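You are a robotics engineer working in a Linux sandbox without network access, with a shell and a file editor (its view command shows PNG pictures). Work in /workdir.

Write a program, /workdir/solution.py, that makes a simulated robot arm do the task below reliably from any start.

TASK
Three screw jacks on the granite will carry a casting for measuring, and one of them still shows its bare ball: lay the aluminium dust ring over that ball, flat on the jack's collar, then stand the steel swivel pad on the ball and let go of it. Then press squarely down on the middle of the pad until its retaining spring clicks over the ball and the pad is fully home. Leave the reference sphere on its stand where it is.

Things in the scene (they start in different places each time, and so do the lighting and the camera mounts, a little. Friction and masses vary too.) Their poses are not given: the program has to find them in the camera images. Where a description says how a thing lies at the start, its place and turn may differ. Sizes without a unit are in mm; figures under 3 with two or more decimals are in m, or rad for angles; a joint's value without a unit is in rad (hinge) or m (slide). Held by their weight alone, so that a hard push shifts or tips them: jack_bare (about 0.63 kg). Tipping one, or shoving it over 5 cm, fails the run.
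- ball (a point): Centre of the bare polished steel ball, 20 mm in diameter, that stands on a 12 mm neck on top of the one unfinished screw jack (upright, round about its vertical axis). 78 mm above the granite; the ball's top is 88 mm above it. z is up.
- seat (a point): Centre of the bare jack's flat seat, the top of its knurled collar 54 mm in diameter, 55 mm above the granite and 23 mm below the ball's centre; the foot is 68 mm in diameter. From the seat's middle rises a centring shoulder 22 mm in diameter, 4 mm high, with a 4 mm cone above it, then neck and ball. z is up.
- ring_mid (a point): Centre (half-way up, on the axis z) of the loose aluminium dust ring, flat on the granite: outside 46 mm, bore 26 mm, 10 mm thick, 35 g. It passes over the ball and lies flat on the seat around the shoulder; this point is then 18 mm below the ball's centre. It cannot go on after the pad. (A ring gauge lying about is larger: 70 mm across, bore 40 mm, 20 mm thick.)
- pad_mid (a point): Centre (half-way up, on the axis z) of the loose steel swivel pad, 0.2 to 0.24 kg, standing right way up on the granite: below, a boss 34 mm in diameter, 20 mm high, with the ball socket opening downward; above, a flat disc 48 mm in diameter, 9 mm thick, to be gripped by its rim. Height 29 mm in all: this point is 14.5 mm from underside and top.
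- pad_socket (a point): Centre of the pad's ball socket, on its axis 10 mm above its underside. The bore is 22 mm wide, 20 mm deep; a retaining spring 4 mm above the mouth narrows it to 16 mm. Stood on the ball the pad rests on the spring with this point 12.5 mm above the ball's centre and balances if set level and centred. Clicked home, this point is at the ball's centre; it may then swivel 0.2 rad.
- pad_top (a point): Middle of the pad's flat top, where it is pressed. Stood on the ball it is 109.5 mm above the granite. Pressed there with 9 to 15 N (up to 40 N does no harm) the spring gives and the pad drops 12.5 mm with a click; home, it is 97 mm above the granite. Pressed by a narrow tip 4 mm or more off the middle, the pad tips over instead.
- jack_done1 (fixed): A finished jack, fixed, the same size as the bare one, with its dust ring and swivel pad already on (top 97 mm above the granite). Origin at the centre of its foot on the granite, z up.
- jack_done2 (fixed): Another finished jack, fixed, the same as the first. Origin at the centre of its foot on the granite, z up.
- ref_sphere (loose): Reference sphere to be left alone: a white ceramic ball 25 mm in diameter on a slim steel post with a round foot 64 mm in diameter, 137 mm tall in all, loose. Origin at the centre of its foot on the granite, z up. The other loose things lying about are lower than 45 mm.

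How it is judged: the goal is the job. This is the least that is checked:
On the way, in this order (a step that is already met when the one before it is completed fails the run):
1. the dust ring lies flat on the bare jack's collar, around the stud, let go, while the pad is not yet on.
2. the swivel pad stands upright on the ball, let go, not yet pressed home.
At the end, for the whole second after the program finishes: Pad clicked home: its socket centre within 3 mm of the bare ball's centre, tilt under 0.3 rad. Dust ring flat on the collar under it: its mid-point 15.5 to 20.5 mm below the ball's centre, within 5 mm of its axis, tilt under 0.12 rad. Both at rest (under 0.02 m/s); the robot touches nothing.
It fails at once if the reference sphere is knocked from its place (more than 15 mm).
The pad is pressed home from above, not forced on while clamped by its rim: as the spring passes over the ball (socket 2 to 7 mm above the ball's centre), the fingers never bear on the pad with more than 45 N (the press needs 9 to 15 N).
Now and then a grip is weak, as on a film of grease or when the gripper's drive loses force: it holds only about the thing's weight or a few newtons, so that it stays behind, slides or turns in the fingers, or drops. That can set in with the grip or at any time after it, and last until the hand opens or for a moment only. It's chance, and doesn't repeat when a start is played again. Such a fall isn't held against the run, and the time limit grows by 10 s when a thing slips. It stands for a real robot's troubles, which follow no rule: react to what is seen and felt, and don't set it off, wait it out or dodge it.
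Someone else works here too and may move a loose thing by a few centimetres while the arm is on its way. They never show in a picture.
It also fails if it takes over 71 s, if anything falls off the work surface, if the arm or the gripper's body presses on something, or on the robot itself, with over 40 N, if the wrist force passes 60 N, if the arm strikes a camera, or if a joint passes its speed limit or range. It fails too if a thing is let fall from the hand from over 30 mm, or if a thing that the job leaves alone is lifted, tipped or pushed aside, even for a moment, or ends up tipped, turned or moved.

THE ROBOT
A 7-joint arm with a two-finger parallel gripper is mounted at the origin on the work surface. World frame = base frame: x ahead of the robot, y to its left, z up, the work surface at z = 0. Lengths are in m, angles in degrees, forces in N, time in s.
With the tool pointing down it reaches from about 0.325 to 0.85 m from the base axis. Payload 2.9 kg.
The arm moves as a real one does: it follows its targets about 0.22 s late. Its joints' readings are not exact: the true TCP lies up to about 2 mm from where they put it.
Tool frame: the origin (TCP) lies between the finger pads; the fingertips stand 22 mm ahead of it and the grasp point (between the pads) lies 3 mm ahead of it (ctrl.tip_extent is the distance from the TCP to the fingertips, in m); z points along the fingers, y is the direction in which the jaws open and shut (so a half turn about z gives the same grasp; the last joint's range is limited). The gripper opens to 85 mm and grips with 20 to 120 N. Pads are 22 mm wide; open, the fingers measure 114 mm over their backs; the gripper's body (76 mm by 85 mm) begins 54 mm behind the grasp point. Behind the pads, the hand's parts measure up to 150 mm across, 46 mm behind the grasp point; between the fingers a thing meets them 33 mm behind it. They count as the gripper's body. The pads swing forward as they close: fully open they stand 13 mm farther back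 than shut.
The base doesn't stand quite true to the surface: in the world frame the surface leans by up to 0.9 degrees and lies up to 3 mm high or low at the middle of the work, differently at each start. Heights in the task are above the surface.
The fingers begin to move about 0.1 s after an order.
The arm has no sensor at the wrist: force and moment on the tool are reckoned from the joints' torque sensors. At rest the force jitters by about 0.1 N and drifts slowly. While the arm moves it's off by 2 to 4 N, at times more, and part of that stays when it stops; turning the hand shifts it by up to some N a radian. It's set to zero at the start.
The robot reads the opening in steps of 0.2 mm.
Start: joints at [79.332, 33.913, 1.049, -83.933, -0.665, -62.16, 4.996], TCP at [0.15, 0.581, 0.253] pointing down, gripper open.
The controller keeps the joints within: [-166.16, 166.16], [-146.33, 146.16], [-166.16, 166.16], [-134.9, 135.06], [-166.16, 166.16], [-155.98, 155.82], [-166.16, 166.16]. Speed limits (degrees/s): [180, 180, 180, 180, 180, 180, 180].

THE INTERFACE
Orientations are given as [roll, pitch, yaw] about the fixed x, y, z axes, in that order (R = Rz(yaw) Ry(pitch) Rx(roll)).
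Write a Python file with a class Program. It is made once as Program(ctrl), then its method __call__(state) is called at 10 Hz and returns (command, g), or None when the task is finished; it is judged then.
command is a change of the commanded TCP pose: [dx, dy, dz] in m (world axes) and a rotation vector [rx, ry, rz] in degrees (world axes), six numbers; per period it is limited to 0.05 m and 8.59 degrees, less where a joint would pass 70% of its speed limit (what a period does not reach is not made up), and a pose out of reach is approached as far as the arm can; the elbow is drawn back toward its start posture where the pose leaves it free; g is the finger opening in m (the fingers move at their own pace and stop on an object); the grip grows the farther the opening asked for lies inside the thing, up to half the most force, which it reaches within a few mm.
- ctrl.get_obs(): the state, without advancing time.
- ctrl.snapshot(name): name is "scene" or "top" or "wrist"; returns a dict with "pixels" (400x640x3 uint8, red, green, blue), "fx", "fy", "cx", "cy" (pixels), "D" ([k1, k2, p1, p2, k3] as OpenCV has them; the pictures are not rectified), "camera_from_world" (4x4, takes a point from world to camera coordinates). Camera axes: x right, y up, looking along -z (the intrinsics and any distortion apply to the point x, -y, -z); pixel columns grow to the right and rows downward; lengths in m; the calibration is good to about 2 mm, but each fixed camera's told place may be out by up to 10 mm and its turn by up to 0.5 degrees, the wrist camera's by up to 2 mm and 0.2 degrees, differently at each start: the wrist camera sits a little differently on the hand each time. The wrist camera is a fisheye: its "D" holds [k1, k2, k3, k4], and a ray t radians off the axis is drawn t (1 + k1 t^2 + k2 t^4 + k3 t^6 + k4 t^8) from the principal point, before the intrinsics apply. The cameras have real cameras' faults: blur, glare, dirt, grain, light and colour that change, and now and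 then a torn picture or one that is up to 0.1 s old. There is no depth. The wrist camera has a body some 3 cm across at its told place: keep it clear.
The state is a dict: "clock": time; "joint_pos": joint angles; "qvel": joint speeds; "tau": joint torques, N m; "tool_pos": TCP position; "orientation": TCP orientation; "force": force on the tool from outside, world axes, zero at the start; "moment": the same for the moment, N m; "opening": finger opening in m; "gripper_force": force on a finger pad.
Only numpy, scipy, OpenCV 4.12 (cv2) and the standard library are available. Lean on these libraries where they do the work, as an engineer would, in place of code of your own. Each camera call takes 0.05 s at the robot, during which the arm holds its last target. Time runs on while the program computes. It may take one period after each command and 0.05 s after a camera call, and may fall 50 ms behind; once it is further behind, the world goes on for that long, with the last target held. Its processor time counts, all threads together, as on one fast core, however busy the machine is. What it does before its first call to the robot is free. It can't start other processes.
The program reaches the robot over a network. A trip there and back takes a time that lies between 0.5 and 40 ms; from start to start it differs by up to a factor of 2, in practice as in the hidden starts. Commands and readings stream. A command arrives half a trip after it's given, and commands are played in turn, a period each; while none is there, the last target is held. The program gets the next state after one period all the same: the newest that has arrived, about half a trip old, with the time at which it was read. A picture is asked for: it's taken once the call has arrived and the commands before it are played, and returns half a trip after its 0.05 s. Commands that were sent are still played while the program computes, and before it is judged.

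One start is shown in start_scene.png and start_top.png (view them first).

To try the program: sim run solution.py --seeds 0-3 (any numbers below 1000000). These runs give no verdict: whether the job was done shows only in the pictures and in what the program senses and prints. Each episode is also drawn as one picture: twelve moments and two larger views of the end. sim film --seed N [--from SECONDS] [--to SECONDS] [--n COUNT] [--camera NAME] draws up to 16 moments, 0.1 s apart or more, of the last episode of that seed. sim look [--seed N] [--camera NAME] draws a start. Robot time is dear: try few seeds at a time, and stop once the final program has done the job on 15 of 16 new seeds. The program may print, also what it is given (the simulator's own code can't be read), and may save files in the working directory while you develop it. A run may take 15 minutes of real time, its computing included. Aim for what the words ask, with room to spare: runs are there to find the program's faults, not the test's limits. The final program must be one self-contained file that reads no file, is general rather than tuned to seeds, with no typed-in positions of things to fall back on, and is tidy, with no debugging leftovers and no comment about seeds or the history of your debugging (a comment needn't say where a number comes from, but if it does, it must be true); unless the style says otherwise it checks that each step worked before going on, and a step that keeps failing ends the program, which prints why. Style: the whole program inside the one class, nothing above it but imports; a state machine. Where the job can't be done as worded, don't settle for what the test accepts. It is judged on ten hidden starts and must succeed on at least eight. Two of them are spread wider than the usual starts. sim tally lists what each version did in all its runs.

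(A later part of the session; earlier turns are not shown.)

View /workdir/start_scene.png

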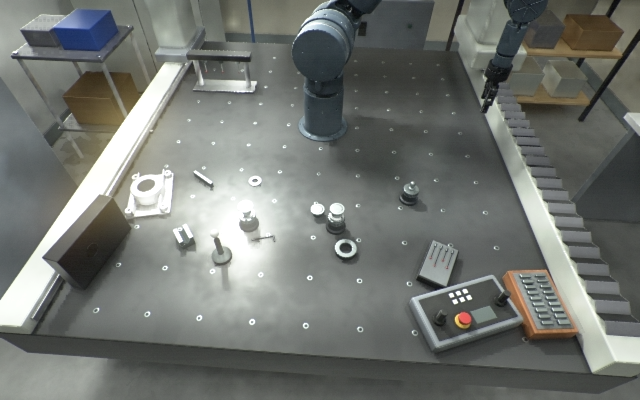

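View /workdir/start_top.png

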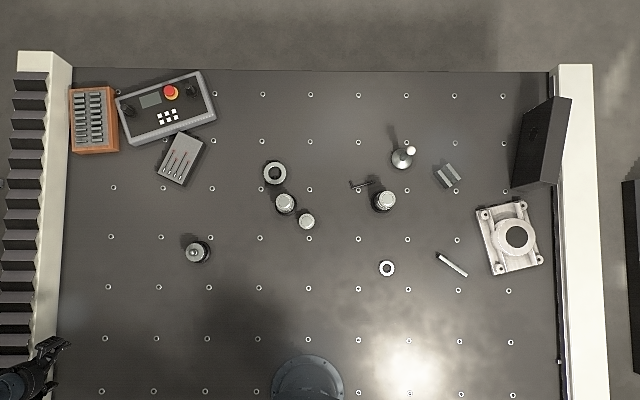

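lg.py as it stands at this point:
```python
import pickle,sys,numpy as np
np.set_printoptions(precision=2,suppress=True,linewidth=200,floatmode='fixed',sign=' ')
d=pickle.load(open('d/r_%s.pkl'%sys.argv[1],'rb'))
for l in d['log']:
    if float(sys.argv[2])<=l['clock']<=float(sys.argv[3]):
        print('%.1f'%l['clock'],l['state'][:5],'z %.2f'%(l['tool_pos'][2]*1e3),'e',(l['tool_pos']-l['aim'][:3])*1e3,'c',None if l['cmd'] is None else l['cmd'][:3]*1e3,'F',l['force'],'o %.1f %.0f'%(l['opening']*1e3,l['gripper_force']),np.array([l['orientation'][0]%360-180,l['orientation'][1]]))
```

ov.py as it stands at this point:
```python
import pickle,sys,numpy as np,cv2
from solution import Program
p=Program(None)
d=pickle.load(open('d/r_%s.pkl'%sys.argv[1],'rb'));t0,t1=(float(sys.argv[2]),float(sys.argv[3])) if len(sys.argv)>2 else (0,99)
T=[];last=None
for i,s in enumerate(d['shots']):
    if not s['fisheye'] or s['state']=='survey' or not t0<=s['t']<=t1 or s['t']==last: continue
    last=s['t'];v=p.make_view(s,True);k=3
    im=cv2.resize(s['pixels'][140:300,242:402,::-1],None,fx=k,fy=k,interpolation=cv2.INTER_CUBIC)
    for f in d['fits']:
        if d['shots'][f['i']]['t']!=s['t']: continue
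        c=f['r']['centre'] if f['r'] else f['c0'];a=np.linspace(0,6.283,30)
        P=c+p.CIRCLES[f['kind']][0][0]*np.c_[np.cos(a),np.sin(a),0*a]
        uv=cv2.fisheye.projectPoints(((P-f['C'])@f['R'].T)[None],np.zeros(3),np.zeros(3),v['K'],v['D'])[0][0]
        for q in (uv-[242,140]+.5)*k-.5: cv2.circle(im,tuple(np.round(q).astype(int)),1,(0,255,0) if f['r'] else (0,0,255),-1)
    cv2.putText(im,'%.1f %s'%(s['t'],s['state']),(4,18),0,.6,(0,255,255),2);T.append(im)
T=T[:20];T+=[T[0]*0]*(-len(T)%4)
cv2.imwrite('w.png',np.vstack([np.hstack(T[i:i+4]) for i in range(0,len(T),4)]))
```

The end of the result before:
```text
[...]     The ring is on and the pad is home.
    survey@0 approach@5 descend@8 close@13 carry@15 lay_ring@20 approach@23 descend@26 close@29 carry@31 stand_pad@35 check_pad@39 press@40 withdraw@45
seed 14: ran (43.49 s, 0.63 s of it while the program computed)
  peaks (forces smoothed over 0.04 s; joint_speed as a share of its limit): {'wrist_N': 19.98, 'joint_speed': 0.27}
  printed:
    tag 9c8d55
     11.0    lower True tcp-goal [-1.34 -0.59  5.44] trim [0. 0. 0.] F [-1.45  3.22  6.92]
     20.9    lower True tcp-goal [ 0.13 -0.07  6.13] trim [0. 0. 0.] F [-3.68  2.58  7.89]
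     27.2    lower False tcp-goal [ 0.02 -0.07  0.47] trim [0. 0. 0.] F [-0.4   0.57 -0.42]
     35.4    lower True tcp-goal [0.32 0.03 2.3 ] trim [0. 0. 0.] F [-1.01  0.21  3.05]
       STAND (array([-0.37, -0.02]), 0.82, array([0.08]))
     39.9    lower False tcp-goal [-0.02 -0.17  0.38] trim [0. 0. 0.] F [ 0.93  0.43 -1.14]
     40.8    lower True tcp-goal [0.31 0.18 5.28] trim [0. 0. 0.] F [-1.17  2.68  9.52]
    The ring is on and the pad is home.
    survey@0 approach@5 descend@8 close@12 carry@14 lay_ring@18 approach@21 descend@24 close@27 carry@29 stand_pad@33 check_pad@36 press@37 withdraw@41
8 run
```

```bash
cd /workdir; python3 lg.py 391558 35.5 39.5; python3 lg.py d22467 10 13.4;  python3 lg.py d22467 40 46.6 | cut -c1-110; grep -E "^seed.*ran|mount" out.txt; python3 ov.py 391558 12 50; sim film --seed 10 --from 35 --to 44 --n 12 --camera wrist
```

View /workdir/w.png

```text
35.5 stand z 118.62 e [ 0.46  0.22  2.32] c [ 0.00  0.00 -0.40] F [-0.37  0.71  0.06] o 45.6 62 [ 0.23 -0.12]
35.6 stand z 117.84 e [ 0.42  0.21  1.94] c [ 0.00  0.00 -0.40] F [ 0.79  0.35 -0.25] o 45.6 62 [ 0.23 -0.11]
35.7 stand z 117.27 e [ 0.42  0.20  1.77] c [ 0.00  0.00 -0.40] F [ 1.02  0.50 -0.75] o 45.6 62 [ 0.23 -0.10]
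35.8 stand z 116.88 e [ 0.45  0.21  1.78] c [ 0.00  0.00 -0.40] F [ 0.59  1.26 -0.19] o 45.6 62 [ 0.23 -0.11]
35.9 stand z 116.52 e [ 0.47  0.22  1.82] c [ 0.00  0.00 -0.40] F [ 0.61  0.53  0.19] o 45.6 62 [ 0.23 -0.11]
36.0 stand z 116.13 e [ 0.47  0.23  1.83] c [ 0.00  0.00 -0.40] F [ 0.13  0.58  0.14] o 45.6 62 [ 0.23 -0.12]
36.1 stand z 115.72 e [ 0.46  0.23  1.82] c [ 0.00  0.00 -0.40] F [ 0.42  0.89  0.44] o 45.6 62 [ 0.23 -0.12]
36.2 stand z 115.30 e [ 0.46  0.22  1.80] c [ 0.00  0.00 -0.40] F [ 0.39  1.71  0.60] o 45.6 62 [ 0.23 -0.11]
36.3 stand z 114.90 e [ 0.47  0.22  1.80] c [ 0.00  0.00 -0.40] F [-0.55  0.48  0.89] o 45.6 62 [ 0.23 -0.11]
36.4 stand z 114.54 e [ 0.48  0.17  1.84] c [ 0.00  0.00 -0.40] F [-0.81  0.22  1.83] o 45.6 62 [ 0.23 -0.11]
36.5 stand z 114.20 e [ 0.53  0.07  1.90] c [ 0.00  0.00 -0.40] F [-1.08 -0.95  1.72] o 45.6 62 [ 0.22 -0.11]
36.6 stand z 113.87 e [ 0.59 -0.00  1.89] c [ 0.00  0.00 -0.32] F [-1.94 -0.40  2.71] o 45.6 62 [ 0.21 -0.11]
36.7 stand z 113.61 e [ 0.68  0.02  1.63] c [ 0.00  0.00  0.00] F [-1.91 -1.08  4.25] o 45.6 62 [ 0.21 -0.12]
36.8 stand z 113.38 e [ 0.76  0.06 -0.20] c [ 0.00  0.00  1.60] F [-1.36 -1.03  5.91] o 45.6 62 [ 0.21 -0.14]
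36.9 stand z 113.16 e [ 0.79  0.08 -0.42] c [ 0.00  0.00  0.00] F [-1.30 -1.86  7.00] o 45.6 62 [ 0.21 -0.14]
37.0 stand z 112.72 e [ 0.35  0.47 -0.86] c [ 0.00  0.00  0.00] F [-0.76 -0.30  3.52] o 57.6 0 [ 0.26 -0.12]
37.1 stand z 113.01 e [ 0.43  0.69 -0.57] c [ 0.00  0.00  0.00] F [-0.30  0.82  2.59] o 71.7 0 [ 0.26 -0.15]
37.2 stand z 112.80 e [ 0.26  0.66 -0.78] c [ 0.00  0.00  0.00] F [-0.95  0.84  2.64] o 77.9 0 [ 0.26 -0.13]
37.3 check z 112.94 e [ 0.31  0.76 -1.65] c [ 0.00  0.00  1.00] F [-0.67  1.47  2.38] o 77.9 0 [ 0.26 -0.14]
37.4 check z 113.00 e [ 0.60  0.05 -3.08] c [ 0.00  0.00  1.50] F [ 0.35  1.42  1.33] o 77.9 0 [ 0.20 -0.14]
37.5 check z 112.99 e [ 0.41  0.09 -5.09] c [ 0.00  0.00  2.00] F [-0.68  0.87  0.72] o 77.9 0 [ 0.26 -0.13]
37.6 check z 112.94 e [ 0.30  0.22 -8.96] c [ 0.00  0.00  3.82] F [-0.85  1.00  0.41] o 77.9 0 [ 0.27 -0.13]
37.7 check z 112.96 e [  0.36   0.11 -16.58] c [ 0.00  0.00  7.64] F [-0.71  1.70 -0.10] o 77.9 0 [ 0.26 -0.12]
37.8 check z 113.03 e [ -1.69  -1.55 -27.98] c [  0.00   0.00  11.46] F [-1.52  1.95  0.21] o 77.9 0 [ 0.22  0.32]
37.9 check z 116.66 e [ -2.98  -3.04 -31.99] c [ 0.00  0.00  7.64] F [ 1.58  1.61 -1.29] o 77.9 0 [ 0.15  0.56]
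38.0 check z 125.91 e [ -3.14  -2.84 -26.56] c [ 0.00  0.00  3.82] F [-0.72 -0.82 -2.16] o 77.9 0 [ 0.18  0.49]
38.1 check z 138.60 e [ -0.31  -1.72 -13.87] c [ 0.00  0.00  0.00] F [ 0.06  0.61  0.11] o 77.9 0 [ 0.10  0.04]
38.2 check z 147.66 e [ 0.96 -1.11 -4.81] c [ 0.00  0.00  0.00] F [-0.06  1.22  0.40] o 77.9 0 [ 0.06 -0.19]
38.3 check z 151.63 e [ 1.07 -1.33 -0.84] c [ 0.00  0.00  0.00] F [-1.34  1.22 -1.34] o 77.9 0 [ 0.04 -0.20]
38.4 press z 151.98 e [ 0.24 -1.36  0.60] c [ 0.00  0.00 -1.08] F [-0.19  0.95 -0.09] o 77.9 0 [ 0.09 -0.06]
38.6 press z 152.06 e [-0.63  0.17  2.84] c [ 0.01  0.01 -2.17] F [-0.70  0.59 -0.21] o 77.9 0 [ 0.20 -0.02]
38.7 press z 152.05 e [-0.53  0.12  6.08] c [ 0.01  0.01 -3.25] F [-0.57 -0.03 -0.61] o 66.6 0 [ 0.21 -0.02]
38.8 press z 152.06 e [-0.64  0.29  9.34] c [ 0.01  0.01 -3.25] F [ 0.02 -0.38 -0.84] o 51.8 0 [ 0.22 -0.02]
38.9 press z 152.05 e [-0.56  0.12 11.50] c [ 0.01  0.01 -2.17] F [-0.17  0.08 -0.53] o 36.5 0 [ 0.21 -0.02]
39.0 press z 152.04 e [-0.52  0.35 12.57] c [ 0.00  0.00 -1.08] F [-0.74  0.23 -0.15] o 21.0 0 [ 0.22 -0.05]
39.1 press z 151.36 e [  1.99   2.41  11.89] c [ 0.00  0.00  0.00] F [-2.10  0.86  2.24] o 6.0 0 [ 0.28 -0.56]
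39.2 press z 147.09 e [ 1.94  2.82  7.62] c [ 0.00  0.00  0.00] F [-2.31  0.63  1.85] o 0.0 0 [ 0.32 -0.49]
39.3 press z 143.26 e [ 1.16  2.22  3.79] c [ 0.00  0.00  0.00] F [-1.79  0.88  1.05] o 0.0 0 [ 0.33 -0.30]
39.4 press z 140.73 e [-0.13  1.51  1.26] c [ 0.00  0.00  0.00] F [ 0.39  2.84  1.17] o 0.0 0 [ 0.33 -0.10]
39.5 press z 140.34 e [-0.15  1.38  0.87] c [ 0.00  0.00  0.00] F [ 0.38  3.19  1.34] o 0.0 0 [ 0.33 -0.11]
10.0 desce z 32.11 e [ 0.02 -0.12  9.78] c [ 0.00  0.00 -1.62] F [-0.06  2.96  0.91] o 64.0 0 [-0.13 -0.15]
10.1 desce z 27.98 e [-0.11 -0.11  6.63] c [ 0.00  0.00 -0.97] F [-0.66  2.44 -0.47] o 64.0 0 [-0.15 -0.14]
10.2 desce z 25.08 e [-0.13 -0.11  4.43] c [ 0.00  0.00 -0.70] F [ 0.66  2.99  0.70] o 64.0 0 [-0.15 -0.14]
10.3 desce z 23.33 e [ 0.01 -0.11  3.38] c [ 0.00  0.00 -0.70] F [ 1.55  2.60  0.19] o 64.0 0 [-0.13 -0.16]
10.4 desce z 22.25 e [ 0.17 -0.09  3.00] c [ 0.00  0.00 -0.70] F [ 0.23  1.84  1.54] o 64.0 0 [-0.10 -0.17]
10.5 desce z 21.43 e [ 0.25 -0.08  2.88] c [ 0.00  0.00 -0.70] F [-0.29  1.41  0.92] o 64.0 0 [-0.09 -0.17]
10.6 desce z 20.63 e [ 0.25 -0.06  2.78] c [ 0.00  0.00 -0.70] F [-0.14  2.08  1.26] o 64.0 0 [-0.09 -0.17]
10.7 desce z 19.82 e [ 0.20 -0.07  2.66] c [ 0.00  0.00 -0.70] F [-0.71  1.33  2.40] o 64.0 0 [-0.10 -0.17]
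10.8 desce z 19.03 e [ 0.15 -0.07  2.58] c [ 0.00  0.00 -0.70] F [-0.63  0.87  2.30] o 64.0 0 [-0.10 -0.16]
10.9 desce z 18.28 e [ 0.12 -0.08  2.53] c [ 0.00  0.00 -0.70] F [-1.92 -0.41  1.58] o 64.0 0 [-0.11 -0.16]
11.0 desce z 17.79 e [ 0.18 -0.09  2.74] c [ 0.00  0.00 -0.70] F [-3.68  0.64  6.57] o 64.0 3 [-0.11 -0.16]
11.1 desce z 17.71 e [ 0.22 -0.11 -1.13] c [-0.00  0.01  3.78] F [-4.97  2.67 14.45] o 64.0 7 [-0.11 -0.17]
11.2 desce z 17.64 e [ 0.28 -0.12 -3.06] c [-0.01  0.01  1.86] F [-7.44  2.32 21.47] o 64.0 11 [-0.11 -0.17]
11.3 desce z 17.62 e [ 0.31 -0.15 -4.93] c [-0.01  0.01  1.86] F [-8.09  3.03 25.66] o 64.0 13 [-0.13 -0.18]
11.4 desce z 17.62 e [ 0.32 -0.16 -5.87] c [-0.00  0.01  0.93] F [-7.96  3.55 28.85] o 64.0 14 [-0.15 -0.19]
11.5 desce z 17.61 e [ 0.33 -0.17 -5.88] c [ 0.00  0.00  0.00] F [-7.77  4.22 31.89] o 64.0 15 [-0.17 -0.21]
11.6 desce z 17.65 e [ 0.30 -0.17 -5.84] c [ 0.00  0.00  0.00] F [-6.49  4.60 27.68] o 64.0 13 [-0.18 -0.22]
11.7 desce z 17.73 e [ 0.21 -0.15 -5.76] c [ 0.00  0.00  0.00] F [-3.13  3.79 15.75] o 64.0 7 [-0.17 -0.22]
11.8 desce z 17.75 e [ 0.19 -0.15 -5.74] c [ 0.00  0.00  0.00] F [-2.01  3.77 13.81] o 64.0 6 [-0.17 -0.21]
11.9 desce z 17.76 e [ 0.18 -0.15 -5.73] c [ 0.00  0.00  0.00] F [-1.67  3.87 12.88] o 64.0 6 [-0.17 -0.21]
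12.0 desce z 17.77 e [ 0.17 -0.14 -5.72] c [ 0.00  0.00  0.00] F [-0.90  3.67 12.17] o 64.0 5 [-0.18 -0.20]
12.1 desce z 17.78 e [ 0.16 -0.14 -5.71] c [ 0.00  0.00  0.00] F [-0.63  3.49 11.36] o 64.0 5 [-0.19 -0.20]
12.2 desce z 17.79 e [ 0.15 -0.14 -5.70] c [ 0.00  0.00  0.00] F [-0.11  3.13 10.86] o 64.0 5 [-0.19 -0.19]
12.3 desce z 17.79 e [ 0.14 -0.14 -5.70] c [ 0.00  0.00  0.00] F [  0.39   3.21  10.49] o 64.0 5 [-0.20 -0.19]
12.4 desce z 17.80 e [ 0.14 -0.14 -5.69] c [-0.14  0.14  5.69] F [  0.35   3.13  10.15] o 64.0 4 [-0.20 -0.19]
12.5 close z 17.81 e [ 0.12 -0.14 -5.68] c [ 0.00  0.00  0.00] F [ 1.06  2.94  8.90] o 64.0 4 [-0.20 -0.18]
12.7 close z 23.10 e [-0.30 -0.45 -0.39] c [ 0.00  0.00  0.00] F [-0.80  2.65 -1.02] o 64.0 0 [-0.09 -0.19]
12.8 close z 26.87 e [ 0.43 -0.23  3.38] c [ 0.00  0.00  0.00] F [-0.47  3.08 -0.21] o 52.1 0 [ 0.02 -0.21]
12.9 close z 29.03 e [ 1.30 -0.07  5.54] c [ 0.00  0.00  0.00] F [ 0.28  2.50 -0.48] o 41.6 61 [ 0.14 -0.25]
13.0 close z 28.97 e [ 0.66  0.15  4.48] c [ 0.00  0.00  1.00] F [ 0.00  3.18 -0.68] o 41.6 61 [ 0.07 -0.18]
13.2 close z 28.84 e [-0.42  0.02  2.85] c [ 0.00  0.00  1.50] F [-0.80  3.30  0.23] o 41.6 61 [-0.05 -0.12]
13.3 close z 29.34 e [-0.32  0.03  1.35] c [ 0.00  0.00  2.00] F [-1.84  3.73  0.09] o 41.6 61 [-0.05 -0.12]
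13.4 close z 30.40 e [-0.16  0.05  0.16] c [ 0.14 -0.14 -3.44] F [-0.71  2.91 -0.40] o 41.6 61 [-0.04 -0.13]
40.0 press z 148.67 e [ 0.25 -1.06  0.71] c [-0.02  0.00 -1.08] F [ 0.32  1.64  0.47] o 77.9 0 [-0.31 -0.36]
40.2 press z 148.58 e [-0.58  0.40  2.79] c [-0.03  0.01 -2.17] F [-1.47  1.33  0.64] o 77.9 0 [-0.33 -0.20]
40.3 press z 148.54 e [-0.59  0.60  6.01] c [-0.05  0.01 -3.25] F [-2.26  1.58  0.67] o 66.6 0 [-0.32 -0.19]
40.4 press z 148.55 e [-0.54  0.66  9.27] c [-0.05  0.01 -3.25] F [-2.07  1.08 -0.22] o 51.8 0 [-0.32 -0.19]
40.5 press z 148.54 e [-0.52  0.67 11.42] c [-0.03  0.01 -2.17] F [-2.12  0.68 -0.77] o 36.5 0 [-0.32 -0.18]
40.6 press z 148.53 e [-0.30  0.77 12.50] c [-0.02  0.00 -1.08] F [-2.50  0.96  0.53] o 21.0 0 [-0.28 -0.19]
40.7 press z 147.98 e [  2.53   2.59  11.94] c [ 0.00  0.00  0.00] F [-1.54  3.33  2.00] o 6.0 0 [ 0.24 -0.31]
40.8 press z 143.93 e [ 2.63  2.90  7.90] c [ 0.00  0.00  0.00] F [ 1.01  2.79  0.49] o 0.0 0 [ 0.21 -0.26]
40.9 press z 139.55 e [ 0.95  2.13  3.51] c [ 0.00  0.00  0.00] F [-0.15  4.41  0.13] o 0.0 0 [-0.06 -0.16]
41.0 press z 137.23 e [-0.12  1.63  1.19] c [ 0.00  0.00  0.00] F [-1.71  3.74  0.74] o 0.0 0 [-0.22 -0.11]
41.1 press z 136.83 e [-0.16  1.62  0.79] c [ 0.00  0.00  0.00] F [-1.66  2.87  1.03] o 0.0 0 [-0.21 -0.11]
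41.2 press z 136.74 e [-0.22  1.61  0.70] c [ 0.00  0.00  0.00] F [-1.72  2.87  1.18] o 0.0 0 [-0.20 -0.11]
41.3 press z 136.57 e [-0.35  1.53  0.54] c [ 0.00  0.00  0.00] F [-1.02  2.86  1.70] o 0.0 0 [-0.21 -0.10]
41.4 press z 136.53 e [-0.40  1.53  0.50] c [ 0.00  0.00  0.00] F [-0.40  2.86  1.91] o 0.0 0 [-0.21 -0.10]
41.5 press z 136.49 e [-0.43  1.50  0.45] c [ 0.00  0.00  0.00] F [-0.44  3.14  1.45] o 0.0 0 [-0.21 -0.10]
41.6 press z 136.47 e [-0.44  1.51  0.44] c [ 0.00  0.00  0.00] F [-1.04  3.13  1.17] o 0.0 0 [-0.21 -0.10]
41.7 press z 136.46 e [-0.44  1.49  0.42] c [ 0.44 -1.49 -0.42] F [-1.37  3.05  1.25] o 0.0 0 [-0.21 -0.10]
41.8 press z 136.45 e [-0.45  1.51  0.42] c [ 0.00  0.00  0.00] F [-1.11  3.17  1.63] o 0.0 0 [-0.21 -0.10]
41.9 press z 136.07 e [-0.30  0.75  0.03] c [ 0.00  0.00  0.00] F [-1.38  2.36  2.50] o 0.0 0 [-0.26 -0.15]
42.0 press z 135.13 e [-0.40 -0.62 -0.91] c [ 0.00  0.00  0.00] F [-0.46  2.40  0.16] o 0.0 0 [-0.37 -0.18]
42.1 press z 135.21 e [-0.17 -0.74  0.17] c [ 0.00  0.00 -1.00] F [-2.08  3.15  0.23] o 0.0 0 [-0.38 -0.25]
42.2 press z 135.25 e [ 0.07 -1.10  1.22] c [ 0.00  0.00 -1.00] F [-3.02  3.62  0.33] o 0.0 0 [-0.38 -0.28]
42.3 press z 135.24 e [ 0.15 -0.75  2.21] c [ 0.00  0.00 -1.00] F [-3.24  3.47  0.57] o 0.0 0 [-0.35 -0.28]
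42.4 press z 135.24 e [ 0.60 -0.71  3.20] c [ 0.00  0.00 -1.00] F [-2.06  3.01  2.40] o 0.0 0 [-0.28 -0.31]
42.5 press z 135.05 e [ 1.03 -0.34  4.02] c [ 0.00  0.00 -1.00] F [-2.16  2.60  2.50] o 0.0 0 [-0.20 -0.33]
42.6 press z 132.92 e [ 0.26 -1.86  1.88] c [ 0.00  0.00  0.00] F [-1.45  1.92  2.26] o 0.0 0 [-0.38 -0.32]
42.7 press z 131.55 e [-0.01 -1.63  0.52] c [ 0.00  0.00  0.00] F [-0.46  1.64  1.31] o 0.0 0 [-0.40 -0.30]
42.8 press z 130.94 e [ 0.21 -1.76 -0.10] c [ 0.00  0.00  0.00] F [-1.29  1.28  1.43] o 0.0 0 [-0.39 -0.31]
42.9 press z 130.91 e [ 0.29 -1.47  0.87] c [ 0.00  0.00 -1.00] F [-1.16  1.72  0.31] o 0.0 0 [-0.36 -0.31]
43.0 press z 131.01 e [ 0.73 -1.90  0.97] c [ 0.00  0.00  0.00] F [-0.23  1.29 -1.35] o 0.0 0 [-0.36 -0.39]
43.1 press z 130.99 e [ 0.85 -1.65  0.96] c [ 0.00  0.00  0.00] F [-0.82  0.86 -0.68] o 0.0 0 [-0.33 -0.39]
43.2 press z 131.01 e [ 1.10 -1.62  0.97] c [ 0.00  0.00  0.00] F [-0.51  1.30 -1.35] o 0.0 0 [-0.29 -0.40]
43.3 press z 130.92 e [ 1.16 -1.50  0.89] c [ 0.00  0.00  0.00] F [-0.53  2.00 -1.02] o 0.0 0 [-0.27 -0.40]
43.4 press z 130.31 e [ 1.19 -1.57  0.27] c [ 0.00  0.00  0.00] F [ 0.15  1.33  3.21] o 0.0 2 [-0.30 -0.40]
43.5 press z 130.24 e [ 1.17 -1.54  0.21] c [ 0.00  0.00  0.00] F [ 0.08  0.95  4.42] o 0.0 3 [-0.31 -0.40]
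43.6 press z 130.25 e [ 1.19 -1.59  0.21] c [ 0.00  0.00  0.00] F [ 0.17  1.36  4.18] o 0.0 2 [-0.31 -0.40]
43.7 press z 130.25 e [ 1.17 -1.55  0.22] c [ 0.00  0.00  0.00] F [ 0.20  1.57  4.74] o 0.0 2 [-0.31 -0.40]
43.8 press z 130.26 e [ 1.18 -1.57  0.22] c [ 0.00  0.00  0.00] F [ 0.30  1.56  4.62] o 0.0 2 [-0.31 -0.40]
43.9 press z 130.25 e [ 1.18 -1.56  0.22] c [ 0.00  0.00  0.00] F [ 0.40  1.55  4.79] o 0.0 2 [-0.31 -0.40]
44.0 press z 130.26 e [ 1.18 -1.56  0.22] c [-1.18  1.56 -0.22] F [ 0.32  1.45  4.51] o 0.0 2 [-0.31 -0.40]
44.1 press z 130.26 e [ 1.18 -1.57  1.22] c [ 0.00  0.00 -1.00] F [ 0.33  1.60  4.54] o 0.0 2 [-0.31 -0.40]
44.2 press z 130.26 e [ 1.18 -1.57  2.22] c [ 0.00  0.00 -1.00] F [ 0.45  1.58  4.39] o 0.0 2 [-0.31 -0.40]
44.3 press z 130.05 e [ 0.79 -1.82  3.01] c [ 0.00  0.00 -1.00] F [ 0.30  1.63  4.79] o 0.0 3 [-0.35 -0.39]
44.4 press z 129.79 e [ 0.77 -1.85  2.75] c [ 0.00  0.00  0.00] F [-0.62  0.70  6.20] o 0.0 3 [-0.32 -0.40]
44.5 press z 129.35 e [ 1.05 -1.61  3.31] c [ 0.00  0.00 -1.00] F [-0.94 -0.12  9.09] o 0.0 4 [-0.27 -0.41]
44.6 press z 128.33 e [ 1.00 -1.69  3.29] c [ 0.00  0.00 -1.00] F [-0.48  1.97 10.73] o 0.0 4 [-0.29 -0.40]
44.7 press z 127.76 e [ 1.00 -1.60  3.72] c [ 0.00  0.00 -1.00] F [-0.59  2.59 10.31] o 0.0 4 [-0.29 -0.39]
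44.8 press z 127.00 e [ 1.02 -1.59  3.97] c [ 0.00  0.00 -1.00] F [  0.15   2.16  10.35] o 0.0 5 [-0.28 -0.39]
44.9 press z 125.92 e [ 0.92 -1.54  3.89] c [ 0.00  0.00 -1.00] F [ 0.78  1.53  7.26] o 0.0 4 [-0.29 -0.38]
45.0 press z 124.67 e [ 0.78 -1.52  3.14] c [ 0.00  0.00 -0.50] F [ 0.52  2.18  5.39] o 0.0 3 [-0.30 -0.36]
45.1 press z 123.31 e [ 0.58 -1.54  1.78] c [ 0.00  0.00  0.00] F [ 1.89  2.56  4.66] o 0.0 2 [-0.32 -0.34]
45.2 press z 121.97 e [ 0.12 -1.67  0.84] c [ 0.00  0.00 -0.40] F [ 0.00  2.00  3.29] o 0.0 1 [-0.39 -0.30]
45.3 press z 120.96 e [-0.40 -1.78  0.23] c [ 0.00  0.00 -0.40] F [-1.30  1.60  1.60] o 0.0 0 [-0.46 -0.27]
45.4 press z 120.92 e [-0.13 -1.69  0.58] c [ 0.00  0.00 -0.40] F [-1.62  1.73  1.68] o 0.0 0 [-0.41 -0.28]
45.5 press z 120.82 e [ 0.00 -1.54  0.89] c [ 0.00  0.00 -0.40] F [-1.31  1.57  1.63] o 0.0 0 [-0.39 -0.29]
45.6 press z 120.61 e [ 0.15 -1.48  1.07] c [ 0.00  0.00 -0.40] F [-1.74  1.63  1.60] o 0.0 0 [-0.36 -0.29]
45.7 press z 120.11 e [-0.18 -0.97  0.98] c [ 0.00  0.00 -0.40] F [-1.02  1.53  0.44] o 0.0 0 [-0.33 -0.20]
45.8 press z 119.73 e [-0.12 -0.87  0.99] c [ 0.00  0.00 -0.40] F [-1.05  1.36  0.52] o 0.0 0 [-0.32 -0.19]
45.9 press z 119.36 e [-0.04 -0.80  1.03] c [ 0.00  0.00 -0.40] F [-0.39  1.58  0.83] o 0.0 0 [-0.31 -0.19]
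46.0 press z 119.03 e [ 0.04 -0.73  1.09] c [ 0.00  0.00 -0.40] F [-1.29  1.36  1.85] o 0.0 0 [-0.30 -0.19]
46.1 press z 118.82 e [ 0.18 -0.68  1.28] c [ 0.00  0.00 -0.40] F [-1.43  0.75  1.98] o -0.0 1 [-0.28 -0.19]
46.2 press z 118.59 e [ 0.38 -0.62  1.46] c [ 0.00  0.00 -0.40] F [-1.06  0.18  2.86] o -0.0 1 [-0.26 -0.20]
46.3 press z 118.28 e [ 0.44 -0.65  1.55] c [ 0.00  0.00 -0.40] F [ 0.69  0.22  7.19] o 0.0 3 [-0.22 -0.21]
46.4 press z 118.12 e [ 0.57 -0.55 -1.20] c [ 0.00  0.00  2.59] F [  0.52   0.87  10.04] o 0.0 4 [-0.18 -0.19]
46.5 press z 118.05 e [ 0.63 -0.49 -2.78] c [ 0.00  0.00  1.50] F [-0.19  1.10 12.38] o 0.0 5 [-0.18 -0.19]
46.6 press z 118.05 e [ 0.63 -0.49 -4.77] c [ 0.00  0.00  2.00] F [-0.08  0.77 11.80] o 0.0 5 [-0.18 -0.19]
seed 2: ran (46.53 s, 0.61 s of it while the program computed)
      4.9    mount [0.   0.04 0.07] [-0.   -0.02  0.04] plane 0.21859167901443102 [ 0.01 -0.03]
     23.1    mount [ 1.    0.14 -0.1 ] [ 0.01 -0.04  0.03] plane -0.9634973801659529 [0.26 0.68]
     38.9    mount [ 1.08  0.11 -0.06] [ 0.01 -0.04  0.03] plane -0.8878739986777152 [0.23 0.7 ]
seed 4: ran (44.81 s, 0.65 s of it while the program computed)
      4.9    mount [ 0.13  0.15 -0.06] [-0.   -0.02  0.06] plane -0.2888987034565532 [-0.06 -0.02]
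     21.4    mount [ 1.19  0.89 -1.98] [ 0.06 -0.04  0.04] plane 2.2037916455892046 [-0.11  0.04]
     37.3    mount [ 1.22  0.89 -1.98] [ 0.06 -0.05  0.04] plane 2.1940247451555326 [-0.12  0.04]
seed 5: ran (51.27 s, 0.62 s of it while the program computed)
      4.9    mount [-0.06  0.28 -0.34] [-0.01 -0.01  0.04] plane -1.2635108220780673 [0.1  0.19]
     28.2    mount [ 1.11  0.66 -1.33] [0.03 0.04 0.05] plane -0.1810978098035826 [0.07 0.44]
     43.3    mount [ 0.83  0.6  -1.24] [0.02 0.06 0.06] plane -0.03827589127801144 [0.1  0.43]
seed 10: ran (45.78 s, 0.67 s of it while the program computed)
      4.9    mount [0.18 0.29 0.04] [-0.01 -0.02  0.05] plane -0.14268546032563947 [-0.01 -0.05]
     21.2    mount [ 2.36  0.98 -1.59] [0.07 0.   0.04] plane 1.1912418791854076 [-0.09  0.23]
     37.3    mount [ 2.44  0.92 -1.47] [ 0.07 -0.    0.03] plane 1.2688513450764891 [-0.08  0.23]
seed 11: ran (47.45 s, 0.61 s of it while the program computed)
      4.9    mount [ 0.24  0.28 -0.68] [ 0.   -0.02  0.04] plane -2.2653937143577743 [-0.06 -0.06]
     21.7    mount [ 0.52  0.18 -0.44] [-0.   -0.06  0.02] plane -2.7340080314592803 [-0.02 -0.14]
     39.5    mount [ 0.8   0.24 -0.53] [ 0.01 -0.09  0.01] plane -2.8978162064264583 [-0.09 -0.12]
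seed 12: ran (49.07 s, 0.62 s of it while the program computed)
      4.9    mount [ 0.21 -0.32  0.51] [ 0.   -0.02  0.06] plane 1.812096555557254 [-0.01 -0.2 ]
     22.3    mount [ 1.71 -0.39  0.77] [-0.01 -0.01  0.05] plane 1.546473147936412 [-0.04 -0.35]
     38.9    mount [ 1.41 -0.4   0.75] [-0.01  0.01  0.06] plane 1.5588555618656326 [-0.04 -0.35]
seed 13: ran (47.06 s, 0.65 s of it while the program computed)
      4.9    mount [0.19 0.01 0.22] [-0.   -0.02  0.05] plane 0.6710271797827906 [-0.03  0.01]
     23.2    mount [ 0.21  0.06 -0.02] [-0.   -0.02  0.05] plane 0.8128458707237086 [-0.06  0.17]
     39.1    mount [ 0.17  0.07 -0.03] [-0.   -0.02  0.05] plane 0.8168772767230746 [-0.06  0.17]
seed 14: ran (43.49 s, 0.63 s of it while the program computed)
      4.9    mount [-0.08 -0.07 -0.01] [ 0.   -0.03  0.04] plane 0.021297154590414778 [-0.03 -0.12]
     21.3    mount [ 0.49 -0.13  0.51] [ 0.02 -0.03  0.04] plane -0.9914104158229243 [-0.26 -0.24]
     35.9    mount [ 0.58 -0.18  0.6 ] [ 0.01 -0.04  0.03] plane -0.8435600463357081 [-0.27 -0.27]
picture: /workdir/pics/part_0_10.png
```

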